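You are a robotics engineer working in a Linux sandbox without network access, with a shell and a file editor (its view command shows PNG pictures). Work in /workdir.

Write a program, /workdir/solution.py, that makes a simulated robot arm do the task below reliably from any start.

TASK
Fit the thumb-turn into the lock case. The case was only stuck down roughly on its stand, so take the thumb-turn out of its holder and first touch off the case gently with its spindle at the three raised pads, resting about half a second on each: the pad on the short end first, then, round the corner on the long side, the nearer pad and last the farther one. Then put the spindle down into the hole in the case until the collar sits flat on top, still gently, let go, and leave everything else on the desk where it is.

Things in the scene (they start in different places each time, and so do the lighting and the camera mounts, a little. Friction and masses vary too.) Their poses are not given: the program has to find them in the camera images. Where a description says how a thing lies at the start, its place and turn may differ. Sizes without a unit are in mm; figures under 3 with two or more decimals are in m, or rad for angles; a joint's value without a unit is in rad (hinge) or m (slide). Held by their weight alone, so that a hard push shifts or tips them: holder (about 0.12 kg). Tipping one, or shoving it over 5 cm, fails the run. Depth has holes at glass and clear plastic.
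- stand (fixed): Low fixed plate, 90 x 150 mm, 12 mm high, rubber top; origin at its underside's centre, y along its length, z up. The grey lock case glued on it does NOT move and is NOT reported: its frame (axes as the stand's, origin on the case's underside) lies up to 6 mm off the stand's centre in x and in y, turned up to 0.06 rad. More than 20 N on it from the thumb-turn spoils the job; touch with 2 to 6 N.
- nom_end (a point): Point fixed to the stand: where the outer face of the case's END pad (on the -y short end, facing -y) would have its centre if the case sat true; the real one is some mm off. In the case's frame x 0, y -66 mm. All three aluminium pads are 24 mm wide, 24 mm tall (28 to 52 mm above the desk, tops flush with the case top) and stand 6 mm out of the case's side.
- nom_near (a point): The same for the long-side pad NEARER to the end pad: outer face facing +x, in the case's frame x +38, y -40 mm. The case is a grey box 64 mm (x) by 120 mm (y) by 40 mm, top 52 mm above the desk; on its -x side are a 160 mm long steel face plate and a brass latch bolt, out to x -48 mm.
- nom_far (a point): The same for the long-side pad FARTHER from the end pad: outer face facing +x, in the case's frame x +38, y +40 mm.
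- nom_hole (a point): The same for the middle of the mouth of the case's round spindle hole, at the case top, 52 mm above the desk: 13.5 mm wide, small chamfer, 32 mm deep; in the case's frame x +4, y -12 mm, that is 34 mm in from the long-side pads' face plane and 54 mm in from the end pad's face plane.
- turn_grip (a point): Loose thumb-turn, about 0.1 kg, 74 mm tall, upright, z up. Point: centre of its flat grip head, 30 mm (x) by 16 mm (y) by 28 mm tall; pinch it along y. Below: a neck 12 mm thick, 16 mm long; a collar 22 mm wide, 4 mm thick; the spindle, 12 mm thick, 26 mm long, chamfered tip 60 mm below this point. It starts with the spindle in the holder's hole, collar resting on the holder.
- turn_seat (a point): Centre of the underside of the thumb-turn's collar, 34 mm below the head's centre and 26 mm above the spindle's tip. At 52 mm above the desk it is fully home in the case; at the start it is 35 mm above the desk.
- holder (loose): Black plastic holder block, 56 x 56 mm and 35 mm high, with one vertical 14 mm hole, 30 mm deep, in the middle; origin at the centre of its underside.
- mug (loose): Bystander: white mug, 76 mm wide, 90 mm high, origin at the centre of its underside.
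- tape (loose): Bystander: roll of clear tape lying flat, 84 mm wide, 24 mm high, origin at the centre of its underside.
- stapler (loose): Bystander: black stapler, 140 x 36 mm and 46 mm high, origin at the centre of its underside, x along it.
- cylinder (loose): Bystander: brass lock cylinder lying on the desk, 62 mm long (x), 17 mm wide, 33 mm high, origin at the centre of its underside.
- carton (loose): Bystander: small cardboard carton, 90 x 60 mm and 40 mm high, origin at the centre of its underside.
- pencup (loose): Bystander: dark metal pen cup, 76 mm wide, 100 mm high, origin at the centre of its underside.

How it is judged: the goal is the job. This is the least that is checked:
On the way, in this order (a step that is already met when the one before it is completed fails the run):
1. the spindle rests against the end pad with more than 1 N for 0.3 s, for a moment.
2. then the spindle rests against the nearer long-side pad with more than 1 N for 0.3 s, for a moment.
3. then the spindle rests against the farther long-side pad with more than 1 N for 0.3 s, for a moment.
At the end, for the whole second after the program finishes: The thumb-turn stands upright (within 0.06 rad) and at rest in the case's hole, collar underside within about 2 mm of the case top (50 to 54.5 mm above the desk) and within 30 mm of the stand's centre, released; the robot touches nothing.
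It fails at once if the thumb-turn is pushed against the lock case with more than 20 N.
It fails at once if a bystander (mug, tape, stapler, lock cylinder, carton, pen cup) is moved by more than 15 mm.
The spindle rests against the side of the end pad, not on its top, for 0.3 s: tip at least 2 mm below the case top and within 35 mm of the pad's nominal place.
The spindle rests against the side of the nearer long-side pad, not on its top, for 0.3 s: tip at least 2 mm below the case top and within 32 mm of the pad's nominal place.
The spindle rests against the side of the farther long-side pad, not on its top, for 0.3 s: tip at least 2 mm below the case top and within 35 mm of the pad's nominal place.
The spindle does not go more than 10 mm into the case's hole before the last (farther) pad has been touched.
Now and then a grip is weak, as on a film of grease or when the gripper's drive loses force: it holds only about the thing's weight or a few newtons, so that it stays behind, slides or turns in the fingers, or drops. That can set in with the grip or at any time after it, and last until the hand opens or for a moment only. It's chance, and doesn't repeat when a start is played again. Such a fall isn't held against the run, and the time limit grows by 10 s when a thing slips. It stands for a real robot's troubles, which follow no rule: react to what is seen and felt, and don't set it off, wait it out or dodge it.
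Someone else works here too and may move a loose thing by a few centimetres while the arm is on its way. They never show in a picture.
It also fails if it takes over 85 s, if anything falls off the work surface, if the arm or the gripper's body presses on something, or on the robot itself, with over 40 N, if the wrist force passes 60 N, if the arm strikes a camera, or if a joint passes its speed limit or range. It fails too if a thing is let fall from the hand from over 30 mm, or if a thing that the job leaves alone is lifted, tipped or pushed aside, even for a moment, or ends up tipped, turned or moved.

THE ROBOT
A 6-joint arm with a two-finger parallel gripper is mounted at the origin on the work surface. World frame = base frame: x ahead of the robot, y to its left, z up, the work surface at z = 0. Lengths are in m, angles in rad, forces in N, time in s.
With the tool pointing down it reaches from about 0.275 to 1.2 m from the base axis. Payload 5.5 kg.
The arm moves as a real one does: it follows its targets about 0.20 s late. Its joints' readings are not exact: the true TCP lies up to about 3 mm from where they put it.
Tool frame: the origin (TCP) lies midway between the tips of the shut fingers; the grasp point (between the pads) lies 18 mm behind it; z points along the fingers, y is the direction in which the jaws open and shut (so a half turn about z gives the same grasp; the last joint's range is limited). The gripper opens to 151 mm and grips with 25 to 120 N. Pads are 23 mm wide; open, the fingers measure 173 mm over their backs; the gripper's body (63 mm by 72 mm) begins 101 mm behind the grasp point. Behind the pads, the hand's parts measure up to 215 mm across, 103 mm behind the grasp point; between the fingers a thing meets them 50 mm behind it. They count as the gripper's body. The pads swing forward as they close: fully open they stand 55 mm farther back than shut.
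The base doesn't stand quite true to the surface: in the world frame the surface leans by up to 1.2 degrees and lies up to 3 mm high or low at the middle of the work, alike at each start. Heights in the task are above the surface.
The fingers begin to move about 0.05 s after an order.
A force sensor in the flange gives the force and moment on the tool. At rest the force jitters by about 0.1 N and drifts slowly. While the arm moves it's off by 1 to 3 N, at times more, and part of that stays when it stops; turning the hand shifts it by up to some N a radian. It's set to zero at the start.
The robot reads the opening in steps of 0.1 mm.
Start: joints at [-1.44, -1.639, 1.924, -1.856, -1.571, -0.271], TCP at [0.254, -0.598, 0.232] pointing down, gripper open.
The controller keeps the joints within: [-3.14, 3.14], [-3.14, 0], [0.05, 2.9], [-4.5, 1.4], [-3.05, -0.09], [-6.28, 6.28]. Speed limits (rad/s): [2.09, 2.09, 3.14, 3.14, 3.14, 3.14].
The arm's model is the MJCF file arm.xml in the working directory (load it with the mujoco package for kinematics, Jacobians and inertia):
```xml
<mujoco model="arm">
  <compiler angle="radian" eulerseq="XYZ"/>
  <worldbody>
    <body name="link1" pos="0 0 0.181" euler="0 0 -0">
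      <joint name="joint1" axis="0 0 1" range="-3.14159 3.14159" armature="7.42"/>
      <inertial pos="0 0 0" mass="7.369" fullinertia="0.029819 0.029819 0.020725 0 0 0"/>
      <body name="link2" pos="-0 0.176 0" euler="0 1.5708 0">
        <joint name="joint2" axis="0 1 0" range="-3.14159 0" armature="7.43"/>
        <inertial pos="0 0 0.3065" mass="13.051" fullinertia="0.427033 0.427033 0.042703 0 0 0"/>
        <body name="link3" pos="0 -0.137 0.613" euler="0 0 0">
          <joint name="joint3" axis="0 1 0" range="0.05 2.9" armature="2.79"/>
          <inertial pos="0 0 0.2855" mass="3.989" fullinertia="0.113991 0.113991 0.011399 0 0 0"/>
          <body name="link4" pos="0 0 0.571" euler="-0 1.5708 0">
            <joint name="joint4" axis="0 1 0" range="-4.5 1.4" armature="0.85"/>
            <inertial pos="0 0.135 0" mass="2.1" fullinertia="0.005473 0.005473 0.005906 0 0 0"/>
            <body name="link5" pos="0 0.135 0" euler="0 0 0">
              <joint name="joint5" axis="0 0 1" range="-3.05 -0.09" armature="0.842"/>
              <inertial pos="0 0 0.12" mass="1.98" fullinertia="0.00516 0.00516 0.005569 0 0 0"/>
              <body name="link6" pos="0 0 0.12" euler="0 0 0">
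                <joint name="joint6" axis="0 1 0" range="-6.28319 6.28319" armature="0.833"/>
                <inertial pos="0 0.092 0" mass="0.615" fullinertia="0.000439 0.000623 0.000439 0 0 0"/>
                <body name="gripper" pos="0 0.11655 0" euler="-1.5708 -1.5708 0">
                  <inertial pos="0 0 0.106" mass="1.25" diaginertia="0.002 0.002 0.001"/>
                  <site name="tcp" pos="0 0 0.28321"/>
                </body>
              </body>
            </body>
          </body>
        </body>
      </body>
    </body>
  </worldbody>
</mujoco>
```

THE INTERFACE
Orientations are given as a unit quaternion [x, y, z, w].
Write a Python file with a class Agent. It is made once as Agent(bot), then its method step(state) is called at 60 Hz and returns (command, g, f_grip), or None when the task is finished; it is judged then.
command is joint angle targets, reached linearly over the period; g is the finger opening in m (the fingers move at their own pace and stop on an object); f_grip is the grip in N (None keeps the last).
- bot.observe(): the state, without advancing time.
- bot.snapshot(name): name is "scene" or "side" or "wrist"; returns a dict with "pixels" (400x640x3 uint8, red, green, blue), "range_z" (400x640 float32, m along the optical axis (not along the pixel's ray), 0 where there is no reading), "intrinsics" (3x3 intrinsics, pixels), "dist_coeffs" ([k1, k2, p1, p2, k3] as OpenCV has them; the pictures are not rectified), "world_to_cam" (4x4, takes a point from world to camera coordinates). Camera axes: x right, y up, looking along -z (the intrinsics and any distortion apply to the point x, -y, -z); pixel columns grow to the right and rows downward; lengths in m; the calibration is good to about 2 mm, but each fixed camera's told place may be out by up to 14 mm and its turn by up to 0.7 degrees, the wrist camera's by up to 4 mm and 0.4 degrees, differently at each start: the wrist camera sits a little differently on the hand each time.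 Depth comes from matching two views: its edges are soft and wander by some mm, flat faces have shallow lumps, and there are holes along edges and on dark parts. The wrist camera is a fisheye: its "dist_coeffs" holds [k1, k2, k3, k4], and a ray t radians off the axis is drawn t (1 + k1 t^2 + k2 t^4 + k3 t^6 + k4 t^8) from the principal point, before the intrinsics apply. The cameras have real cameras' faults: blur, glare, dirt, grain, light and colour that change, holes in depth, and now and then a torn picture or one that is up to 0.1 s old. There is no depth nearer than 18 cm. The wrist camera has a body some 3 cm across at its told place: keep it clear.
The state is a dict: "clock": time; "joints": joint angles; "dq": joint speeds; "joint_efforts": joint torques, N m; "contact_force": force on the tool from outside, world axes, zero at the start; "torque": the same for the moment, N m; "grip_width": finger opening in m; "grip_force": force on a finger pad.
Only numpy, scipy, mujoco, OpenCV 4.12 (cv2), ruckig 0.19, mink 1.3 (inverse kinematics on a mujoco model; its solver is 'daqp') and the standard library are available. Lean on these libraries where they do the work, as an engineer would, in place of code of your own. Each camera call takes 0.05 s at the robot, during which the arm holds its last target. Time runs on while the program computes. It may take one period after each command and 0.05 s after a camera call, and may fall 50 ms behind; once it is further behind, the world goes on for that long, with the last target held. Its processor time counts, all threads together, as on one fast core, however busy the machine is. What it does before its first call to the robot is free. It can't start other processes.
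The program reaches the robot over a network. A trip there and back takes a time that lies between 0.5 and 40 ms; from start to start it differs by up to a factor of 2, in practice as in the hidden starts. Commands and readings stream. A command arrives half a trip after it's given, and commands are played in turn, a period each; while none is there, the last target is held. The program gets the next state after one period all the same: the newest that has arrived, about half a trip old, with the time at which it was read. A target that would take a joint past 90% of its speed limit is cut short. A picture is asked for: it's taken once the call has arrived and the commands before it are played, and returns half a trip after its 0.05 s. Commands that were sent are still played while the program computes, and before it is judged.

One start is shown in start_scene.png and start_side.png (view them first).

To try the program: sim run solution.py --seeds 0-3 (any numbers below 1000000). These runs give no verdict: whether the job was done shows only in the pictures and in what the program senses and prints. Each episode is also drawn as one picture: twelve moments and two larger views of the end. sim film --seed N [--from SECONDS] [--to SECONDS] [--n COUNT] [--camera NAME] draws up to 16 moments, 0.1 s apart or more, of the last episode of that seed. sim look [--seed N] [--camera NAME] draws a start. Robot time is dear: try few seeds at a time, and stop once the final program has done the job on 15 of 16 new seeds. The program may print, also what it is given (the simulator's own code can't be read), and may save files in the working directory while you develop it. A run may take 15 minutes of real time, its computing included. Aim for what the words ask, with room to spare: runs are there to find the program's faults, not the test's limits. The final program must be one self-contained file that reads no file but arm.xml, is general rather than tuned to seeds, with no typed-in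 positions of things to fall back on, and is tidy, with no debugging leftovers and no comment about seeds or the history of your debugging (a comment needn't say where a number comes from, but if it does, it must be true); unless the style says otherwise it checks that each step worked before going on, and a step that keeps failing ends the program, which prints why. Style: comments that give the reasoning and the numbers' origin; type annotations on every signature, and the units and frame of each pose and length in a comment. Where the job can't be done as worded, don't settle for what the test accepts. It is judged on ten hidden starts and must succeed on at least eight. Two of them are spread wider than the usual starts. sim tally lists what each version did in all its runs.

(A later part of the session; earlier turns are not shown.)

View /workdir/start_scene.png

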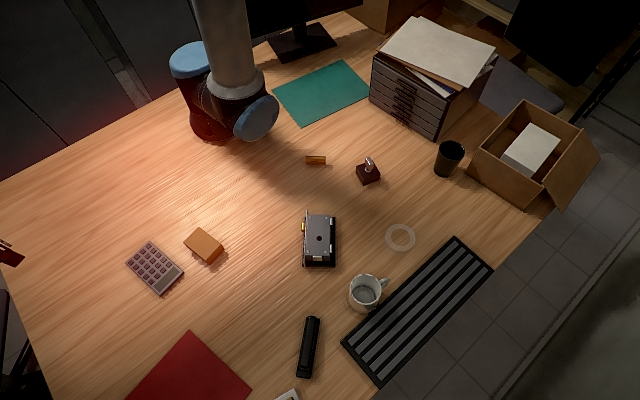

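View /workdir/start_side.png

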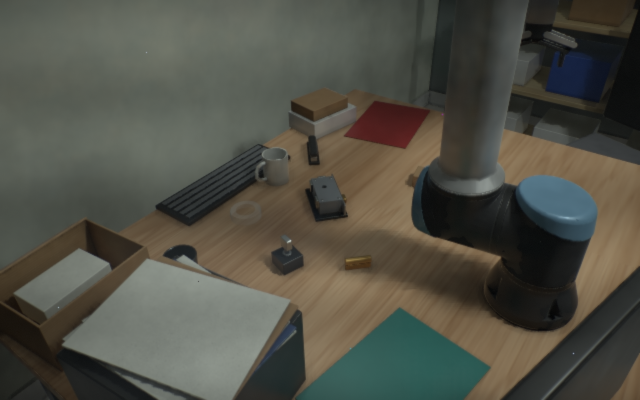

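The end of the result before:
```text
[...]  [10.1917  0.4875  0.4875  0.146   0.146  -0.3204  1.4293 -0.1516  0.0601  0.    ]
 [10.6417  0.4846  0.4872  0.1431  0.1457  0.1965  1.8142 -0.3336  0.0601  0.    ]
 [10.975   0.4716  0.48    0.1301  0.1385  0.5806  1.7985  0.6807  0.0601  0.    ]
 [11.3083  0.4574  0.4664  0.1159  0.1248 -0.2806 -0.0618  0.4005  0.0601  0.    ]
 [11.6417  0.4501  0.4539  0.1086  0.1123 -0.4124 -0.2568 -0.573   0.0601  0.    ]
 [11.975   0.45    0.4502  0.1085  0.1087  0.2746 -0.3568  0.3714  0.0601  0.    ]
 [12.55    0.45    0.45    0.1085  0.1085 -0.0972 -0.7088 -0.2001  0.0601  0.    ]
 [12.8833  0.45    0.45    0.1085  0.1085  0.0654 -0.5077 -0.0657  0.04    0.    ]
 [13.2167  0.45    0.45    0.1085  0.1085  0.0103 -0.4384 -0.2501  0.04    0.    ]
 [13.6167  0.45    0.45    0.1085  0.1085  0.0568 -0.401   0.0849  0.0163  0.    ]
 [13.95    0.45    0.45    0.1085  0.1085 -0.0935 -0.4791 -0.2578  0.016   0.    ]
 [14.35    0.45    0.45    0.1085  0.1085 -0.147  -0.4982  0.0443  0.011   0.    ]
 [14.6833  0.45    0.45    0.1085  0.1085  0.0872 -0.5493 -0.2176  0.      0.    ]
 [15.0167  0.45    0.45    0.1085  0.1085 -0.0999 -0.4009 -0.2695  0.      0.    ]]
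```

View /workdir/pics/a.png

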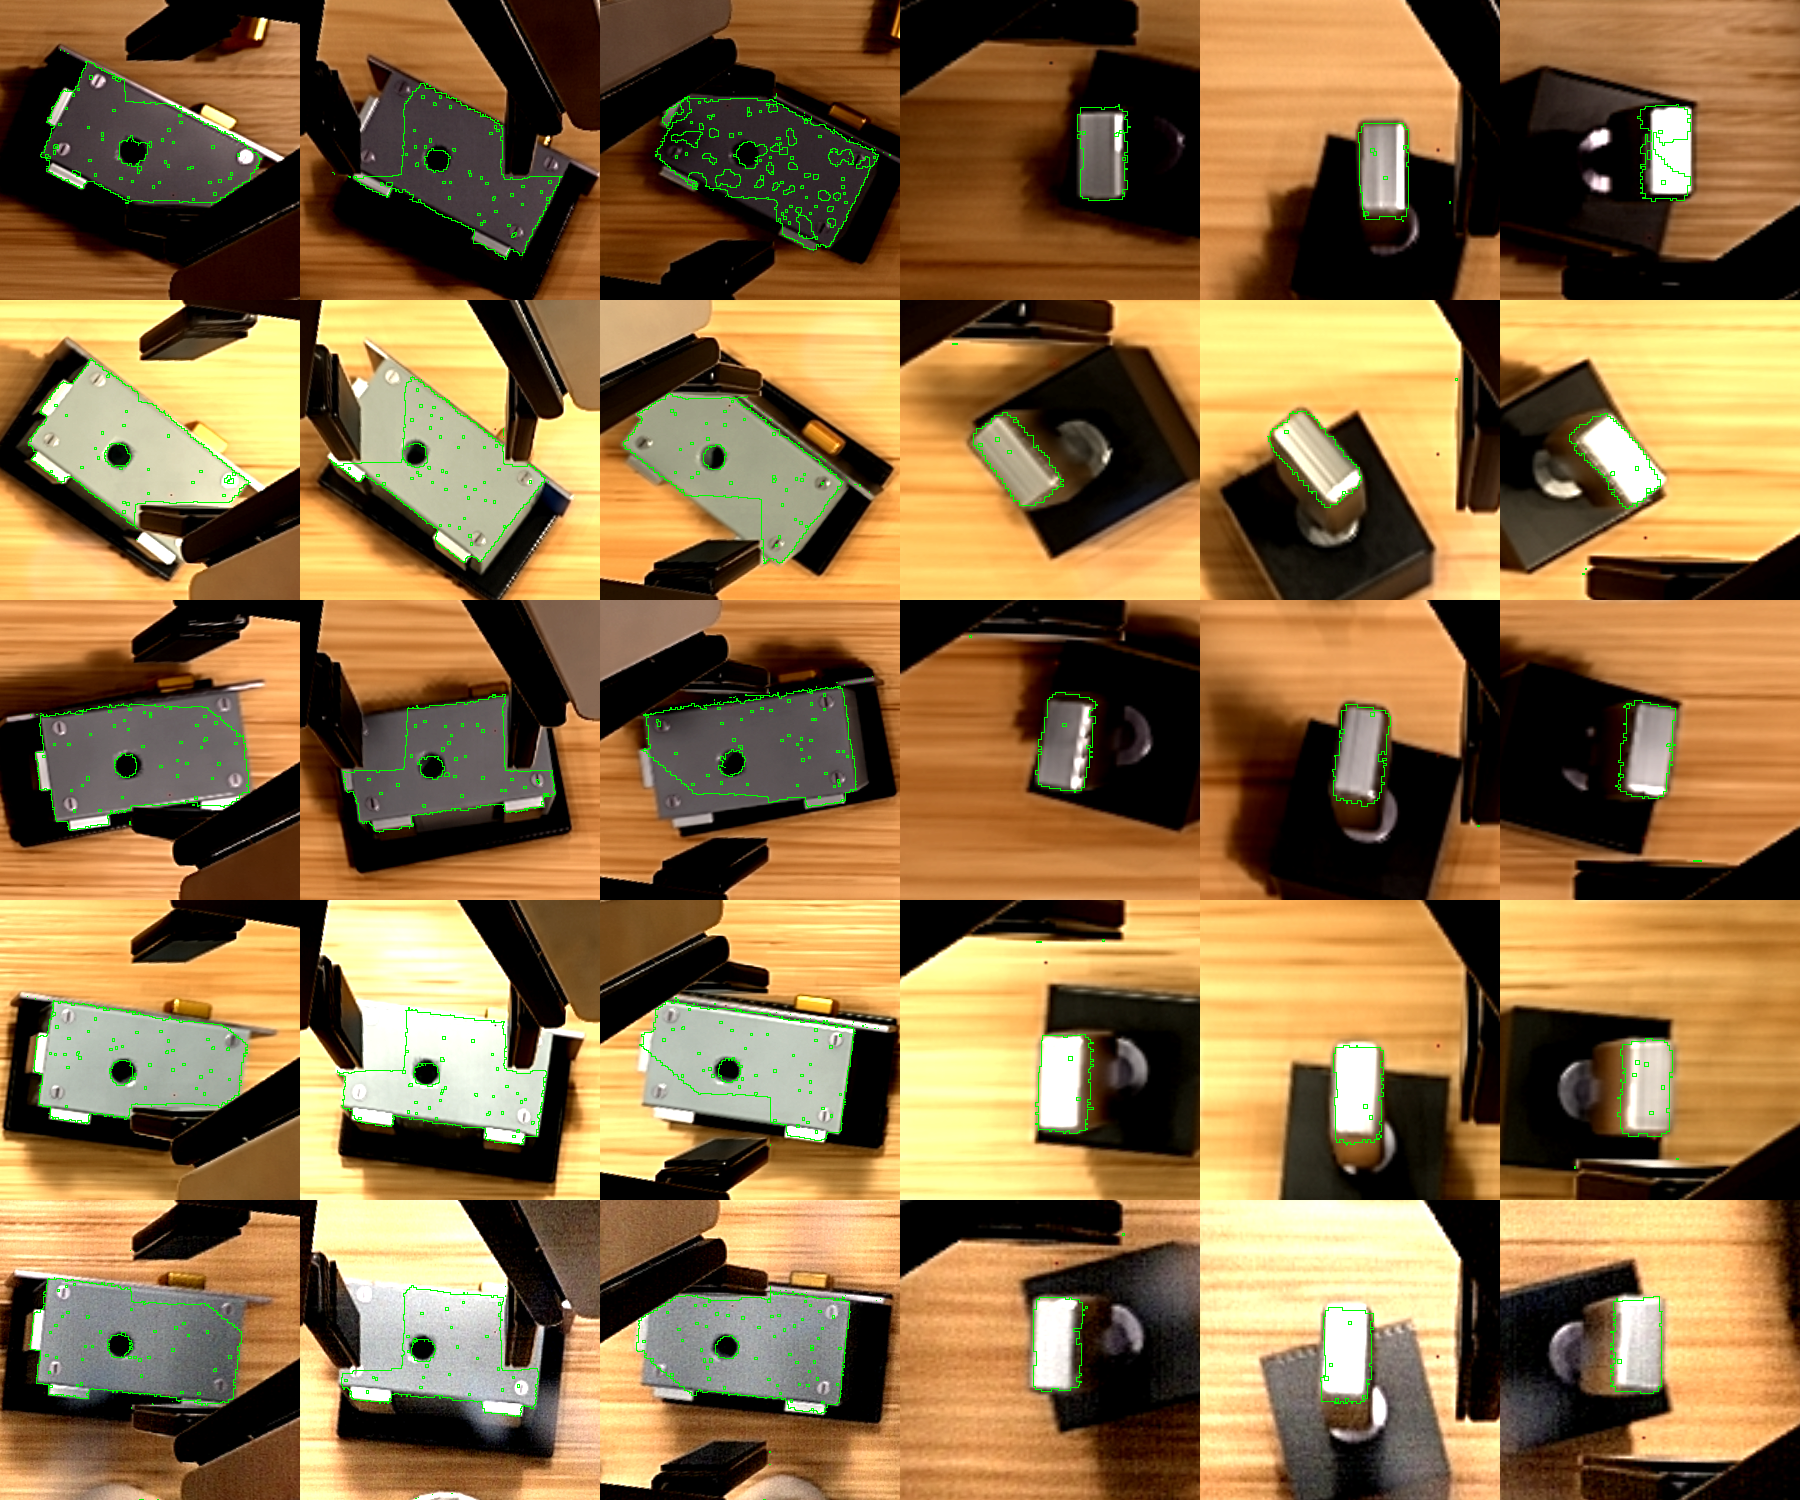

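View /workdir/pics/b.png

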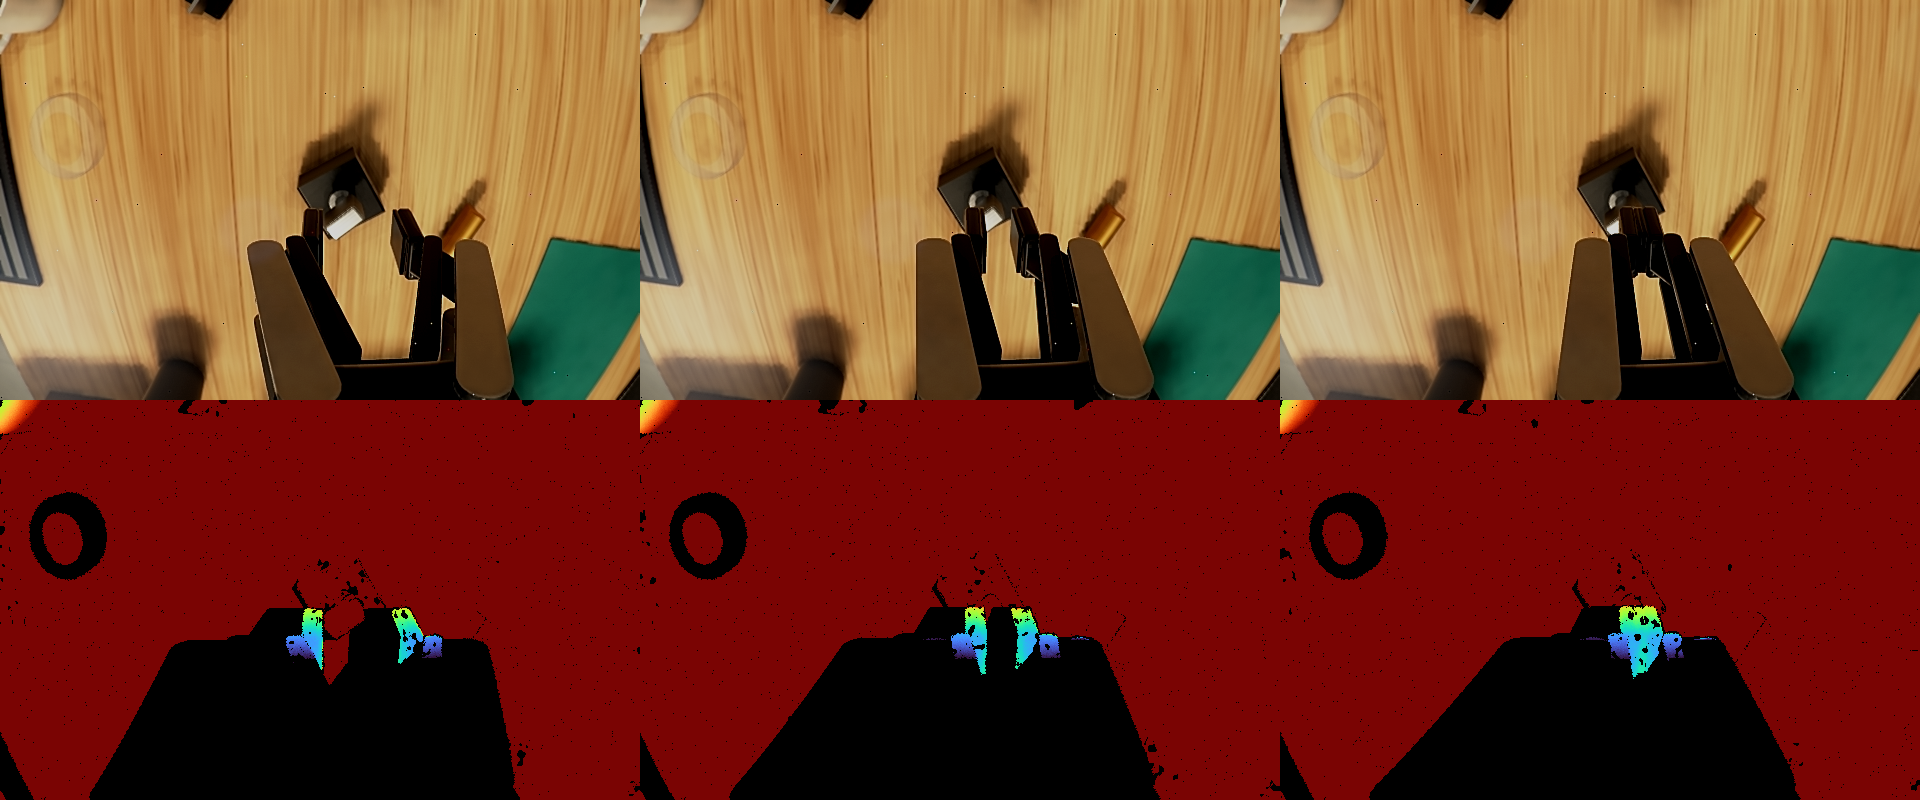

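```bash
cd /workdir; cat > dev/percep.py <<'E'
import numpy as np, cv2
from scipy.spatial.transform import Rotation
def transform(T,p): return p@T[:3,:3].T+T[:3,3]
def rot2(a): return np.array([[np.cos(a),-np.sin(a)],[np.sin(a),np.cos(a)]])
_r={}
def rays(a):
    K=a['intrinsics'];D=np.array(a['dist_coeffs'],float);key=K.tobytes()
    if key not in _r:
        uv=np.stack(np.meshgrid(np.arange(640.),np.arange(400.)),-1).reshape(-1,1,2)
        n=(cv2.fisheye.undistortPoints(uv,K,D) if len(D)==4 else cv2.undistortPoints(uv,K,D)).reshape(400,640,2)
        _r[key]=np.dstack([n[...,0],-n[...,1],-np.ones((400,640))]).astype('f4')
    return _r[key]
class View:
    def __init__(s,a,cam):
        s.cam=cam;s.K=a['intrinsics'];s.D=np.array(a['dist_coeffs'],float)
        z=np.where(a['range_z']>0,a['range_z'],np.nan)
        s.P=transform(cam.astype('f4'),rays(a)*z[...,None])
        Q=s.P[::3,::3].reshape(-1,3);Q=Q[abs(Q[:,2])<.04].astype(float)
        c=np.array([0,0,np.median(Q[:,2])]);A=np.c_[Q[:,:2],np.ones(len(Q))]
        for t in (.02,.01,.005,.003,.002):
            k=abs(A@c-Q[:,2])<t;c=np.linalg.lstsq(A[k],Q[k,2],rcond=None)[0]
        s.plane=c;s.H=(s.P[...,2]-s.P[...,:2]@c[:2]-c[2]).astype('f4')
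    def proj(s,X):
        C=transform(np.linalg.inv(s.cam),X);n=np.stack([C[...,0],-C[...,1]],-1)/-C[...,2:]
        r2=(n*n).sum(-1,keepdims=True);D=s.D
        if len(D)==4:
            r=np.sqrt(r2)+1e-9;t=np.arctan(r);n=n*t*np.polyval([*D[::-1],1],t*t)/r
        else: n=n*np.polyval([D[4],D[1],D[0],1],r2)
        return (n*np.diag(s.K)[:2]+s.K[:2,2]).astype('f4')
    def slice(s,c,half,cell,h,tol):
        n=np.round(np.broadcast_to(half,2)/cell).astype(int)
        X,Y=np.meshgrid(c[0]+np.arange(-n[0],n[0]+1)*cell,c[1]+np.arange(-n[1],n[1]+1)*cell,indexing='ij')
        uv=s.proj(np.dstack([X,Y,X*s.plane[0]+Y*s.plane[1]+s.plane[2]+h]))
        d=cv2.remap(s.H,uv,None,cv2.INTER_NEAREST,borderValue=np.nan)-h
        return (abs(d)<tol).astype('f4')-(d<-tol).astype('f4')
def box(x,y,cx,cy,w,l):
    return np.maximum(abs(x-cx)-w/2,abs(y-cy)-l/2)
def case_sd(x,y):
    d=np.minimum.reduce([box(x,y,0,0,.064,.12),box(x,y,0,-.06,.024,.012),box(x,y,.032,-.04,.012,.024),box(x,y,.032,.04,.012,.024)])
    return np.maximum(d,.007-np.hypot(x-.004,y+.012))
def head_sd(x,y): return box(x,y,0,0,.03,.016)
def stamp(sd,rad,cell,yaw,rim):
    n=int(rad/cell);g=np.arange(-n,n+1)*cell;X,Y=np.meshgrid(g,g,indexing='ij');c,s=np.cos(yaw),np.sin(yaw)
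    d=sd(c*X+s*Y,c*Y-s*X);k=-np.clip(d/cell,-1,1)*np.clip((rim-d)/cell,0,1)
    return (k/abs(k).sum()).astype('f4')
def match(E,c,cell,sd,rad,rim,yaws):
    R=[]
    for y in yaws:
        S=cv2.filter2D(E,-1,stamp(sd,rad,cell,y,rim),borderType=cv2.BORDER_CONSTANT)
        i,j=np.unravel_index(S[1:-1,1:-1].argmax(),(S.shape[0]-2,S.shape[1]-2));i+=1;j+=1
        f=lambda a,b,c:(a-c)/(2*min(a+c-2*b,-1e-9))
        R.append((S[i,j],c[0]+(i+f(*S[i-1:i+2,j])-S.shape[0]//2)*cell,c[1]+(j+f(*S[i,j-1:j+2])-S.shape[1]//2)*cell,y))
    return np.array(R)
def fit(v,c,half,h,sd,rad,span,cells,step):
    E=v.slice(c,half+rad,cells[0],h,.004);R=match(E,c,cells[0],sd,rad,.008,np.arange(0,span,step));b=R[R[:,0].argmax()]
    E=v.slice(b[1:3],rad+.006,cells[1],h,.004);R=match(E,b[1:3],cells[1],sd,rad,.005,b[3]+np.linspace(-step,step,9))
    w=np.clip(R[:,0]-R[:,0].max()+.02,0,1);return w@R/w.sum()
def fit_case(v,c): return fit(v,c,.05,.052,case_sd,.08,2*np.pi,(.003,.001),.1)
def fit_head(v,c): return fit(v,c,.06,.0825,head_sd,.027,np.pi,(.002,.0005),.2)
E
cat dev/core.py dev/percep.py > dev/cap2.py; cat >> dev/cap2.py <<'E'
np.set_printoptions(precision=4,suppress=True,linewidth=200)
class Agent(Base):
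    name='s2'
    def look(s,o,yaw,tag,z=.14):
        xy=o-rot2(yaw)@[.06,.02]
        yield from s.move([*xy,z,yaw,0,0]);yield from s.wait(.45)
        a=s.snap(tag);return View(a,np.linalg.inv(a['world_to_cam']))
    def bias(s):
        F=[]
        for _ in range(12):yield;F.append(s.st['contact_force'])
        return np.mean(F,0)
    def run(s):
        c,h=coarse(s.snap('scene','scene'));yield
        s.g=.06;s.f=80
        v=yield from s.look(np.array(c[1:3]),-np.pi,'case');c1=fit_case(v,c[1:3]);yield
        v2=yield from s.look(c1[1:3],0,'case');c2=fit_case(v2,c1[1:3]);yield
        e=(c2-c1)[1:3]/2;C=(c1+c2)/2;print(c1,c2,e,v.plane,v2.plane)
        zc=v2.plane@[*C[1:3],1]
        v=yield from s.look(np.array(h[1:3]),0,'hold');t=fit_head(v,h[1:3]);yield
        yaw=(t[3]+np.pi/2)%np.pi-np.pi/2;t[1:3]-=e;zh=v.plane@[*t[1:3],1]
        yield from s.move([*t[1:3],zh+.1,yaw,0,0]);yield from s.wait(.45)
        a=s.snap('pre');t2=fit_head(View(a,np.linalg.inv(a['world_to_cam'])),t[1:3]);t2[1:3]-=rot2(yaw)@e;print(t,t2)
        s.g=.034;yield from s.wait(.3)
        yield from s.move([*t2[1:3],zh+.054,yaw,0,0],.06);yield from s.wait(.3);s.snap('in')
        s.g=0;yield from s.wait(.8);s.snap('in');print('w',s.st['grip_width'],s.st['grip_force'])
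        yield from s.move([*t2[1:3],zh+.15,yaw,0,0],.08);yield from s.wait(.3);s.snap('in')
        cy=C[3];yaw=(cy+np.pi/2+np.pi/2)%np.pi-np.pi/2;R=rot2(cy);z0=zc+.054+.017
        hits=[]
        for k,(p,n) in enumerate((([0,-.066],[0,-1]),([.038,-.04],[1,0]),([.038,.04],[1,0]))):
            n=R@n;q=C[1:3]+R@p+n*.006
            yield from s.move([*(q+n*.006),z0+.045,yaw,0,0]);yield from s.wait(.2);s.snap('in')
            yield from s.move([*(q+n*.006),z0+.016,yaw,0,0],.08);yield from s.move([*(q+n*.003),z0+.016,yaw,0,0],.08);yield from s.wait(.3)
            b=yield from s.bias();t0=s.st['clock']
            for i in range(240):
                s.p[:2]-=n*.002*DT;yield
                if (s.st['contact_force']-b)[:2]@n>1.5:break
            yield from s.wait(1.)
            print('touch',t0,s.st['clock'],(s.st['contact_force']-b),(s.fk(s.st['joints'])[:2,3]-q)@n,(s.p[:2]-q)@n)
            hits.append(s.fk(s.st['joints'])[:2,3].copy())
            yield from s.move([*(q+n*.006),z0+.016,yaw,0,0],.08);yield from s.move([*(q+n*.006),z0+.045,yaw,0,0],.1)
        ey=hits[2]-hits[1];ey/=np.linalg.norm(ey);ex=np.array([ey[1],-ey[0]])
        H=ex*(hits[1]@ex-.04)+ey*(hits[0]@ey+.06);print('hole',H,C[1:3]+R@[.004,-.012],np.arctan2(ex[1],ex[0]),cy)
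        yield from s.move([*H,z0+.045,yaw,0,0]);yield from s.move([*H,z0+.029,yaw,0,0],.05);yield from s.wait(.3);s.snap('in')
        b=yield from s.bias();t0=s.st['clock']
        for i in range(600):
            d=s.p[2]-z0;s.p[2]-=DT*(.01 if .005<d<.022 else .003);yield
            if (s.st['contact_force']-b)[2]>2:break
        yield from s.wait(.5);print('ins',t0,s.st['clock'],s.p[2]-z0,s.st['contact_force']-b)
        s.g=.04;yield from s.wait(.6);yield from s.move(s.p+[0,0,.08,0,0,0],.1);yield from s.wait(.3);s.snap('end')
E
sim run dev/cap2.py --seeds 10-13
```

```text
seed 10: ran (42.94 s, 0.37 s of it while the program computed)
  peaks (forces smoothed over 0.04 s; joint_speed as a share of its limit): {'wrist_N': 12.32, 'joint_speed': 0.89}
  printed:
    [ 0.915   0.6506 -0.1242  6.1996] [ 0.9133  0.6473 -0.119   6.2024] [-0.0016  0.0026] [ 0.0045 -0.014  -0.007 ] [ 0.0022 -0.0063 -0.0041]
    [0.7308 0.5319 0.2577 0.205 ] [0.7254 0.5322 0.2583 0.2436]
    w 0.012654 80.30945720092859
    touch 15.7167 19.4 [-0.5176 -2.7083 -0.6007] -0.0021332089893594634 -0.0023666666666660482
    touch 22.3167 25.2167 [ 3.0802  0.2224 -0.5554] -0.0005429812033342085 -0.0008000000000061199
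    touch 28.2 31.1833 [ 2.5429 -0.059  -0.7559] -0.0006895669933327058 -0.0009666666666731674
    hole [ 0.6515 -0.1317] [ 0.6519 -0.1339] -0.08033940016676214 6.201014188075096
    ins 33.5833 39.6667 0.0003500000000017517 [-1.3357  0.8085  7.2215]
seed 11: ran (42.89 s, 0.37 s of it while the program computed)
  peaks (forces smoothed over 0.04 s; joint_speed as a share of its limit): {'wrist_N': 15.19, 'joint_speed': 0.77}
  printed:
    [ 0.9172  0.6143 -0.0107  0.3812] [ 0.9117  0.6096 -0.0151  0.3732] [-0.0023 -0.0022] [ 0.0051 -0.0041 -0.0047] [ 0.0004 -0.0148 -0.0016]
    [0.6836 0.414  0.2403 2.4966] [0.7549 0.4149 0.2405 2.4594]
    w 0.014874 27.811504304409027
    touch 15.5917 20.5917 [ 0.3743 -0.4723 -0.2388] -0.005034411306613427 -0.005000000000005325
    touch 23.525 26.4083 [ 2.346   0.7858 -0.1988] -0.0005742907197540153 -0.0007666666666643169
    touch 29.375 32.4917 [ 2.2134  1.0287 -0.7788] -0.0010920120873318753 -0.0012333333333306828
    hole [ 0.6175 -0.0182] [ 0.6201 -0.0226] 0.38365800064200406 0.37718637939352684
    ins 34.9 39.6167 0.0044500000000013 [ 1.144  -0.6494  2.7866]
seed 12: ran (42.75 s, 0.35 s of it while the program computed)
  peaks (forces smoothed over 0.04 s; joint_speed as a share of its limit): {'wrist_N': 12.63, 'joint_speed': 0.79}
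  printed:
    [0.9026 0.5315 0.1068 5.9401] [0.8974 0.5358 0.1074 5.9419] [0.0021 0.0003] [ 0.0045 -0.0124 -0.0016] [ 0.0006 -0.0055  0.0004]
    [0.6919 0.5942 0.3294 0.084 ] [0.7311 0.5948 0.3306 0.0334]
    w 0.011988 81.39533096399646
    touch 15.4167 19.0333 [-1.4717 -2.5324  0.6965] -0.001961728861711036 -0.00223333333333148
    touch 21.9583 24.7083 [ 2.4449 -0.6079 -0.9769] -0.00023230603792622726 -0.0005000000000044259
    touch 27.6667 31.0167 [ 2.5257 -0.7595 -0.793 ] -0.0014124598613935893 -0.0017000000000064713
    hole [0.5334 0.0966] [0.5334 0.0944] -0.3274716734343539 5.940961512389386
    ins 33.4417 39.475 0.0005000000000017352 [-1.5083  0.6974  7.6784]
seed 13: ran (43.33 s, 0.36 s of it while the program computed)
  peaks (forces smoothed over 0.04 s; joint_speed as a share of its limit): {'wrist_N': 11.93, 'joint_speed': 0.8}
  printed:
    [ 0.9033  0.5351 -0.0492  5.917 ] [ 0.8928  0.538  -0.0555  5.922 ] [ 0.0015 -0.0032] [ 0.0001 -0.0068 -0.    ] [ 0.004  -0.0124 -0.002 ]
    [0.7291 0.6313 0.3492 0.2464] [0.7242 0.6311 0.3503 0.2932]
    w 0.012099 81.37575092918269
    touch 15.9583 19.4583 [-1.5386 -2.9176  0.1672] -0.0017167555425233764 -0.0020000000000009958
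    touch 22.3917 25.325 [ 2.7224 -1.3341 -1.1974] -0.0005413793900868011 -0.0008666666666658442
    touch 28.2917 31.5583 [ 2.546  -1.0801 -0.6222] -0.0013018067426923807 -0.0015333333333325688
    hole [ 0.5359 -0.0631] [ 0.536 -0.065] -0.35422050962438906 5.919461211253932
    ins 33.9917 40.0417 0.0004500000000017407 [-1.8272  0.6059  8.1958]
seed 10 drawn, picture: /workdir/pics/film_13_10.png
seed 11 drawn, picture: /workdir/pics/film_13_11.png
seed 12 drawn, picture: /workdir/pics/film_13_12.png
seed 13 drawn, picture: /workdir/pics/film_13_13.png
4 run
```

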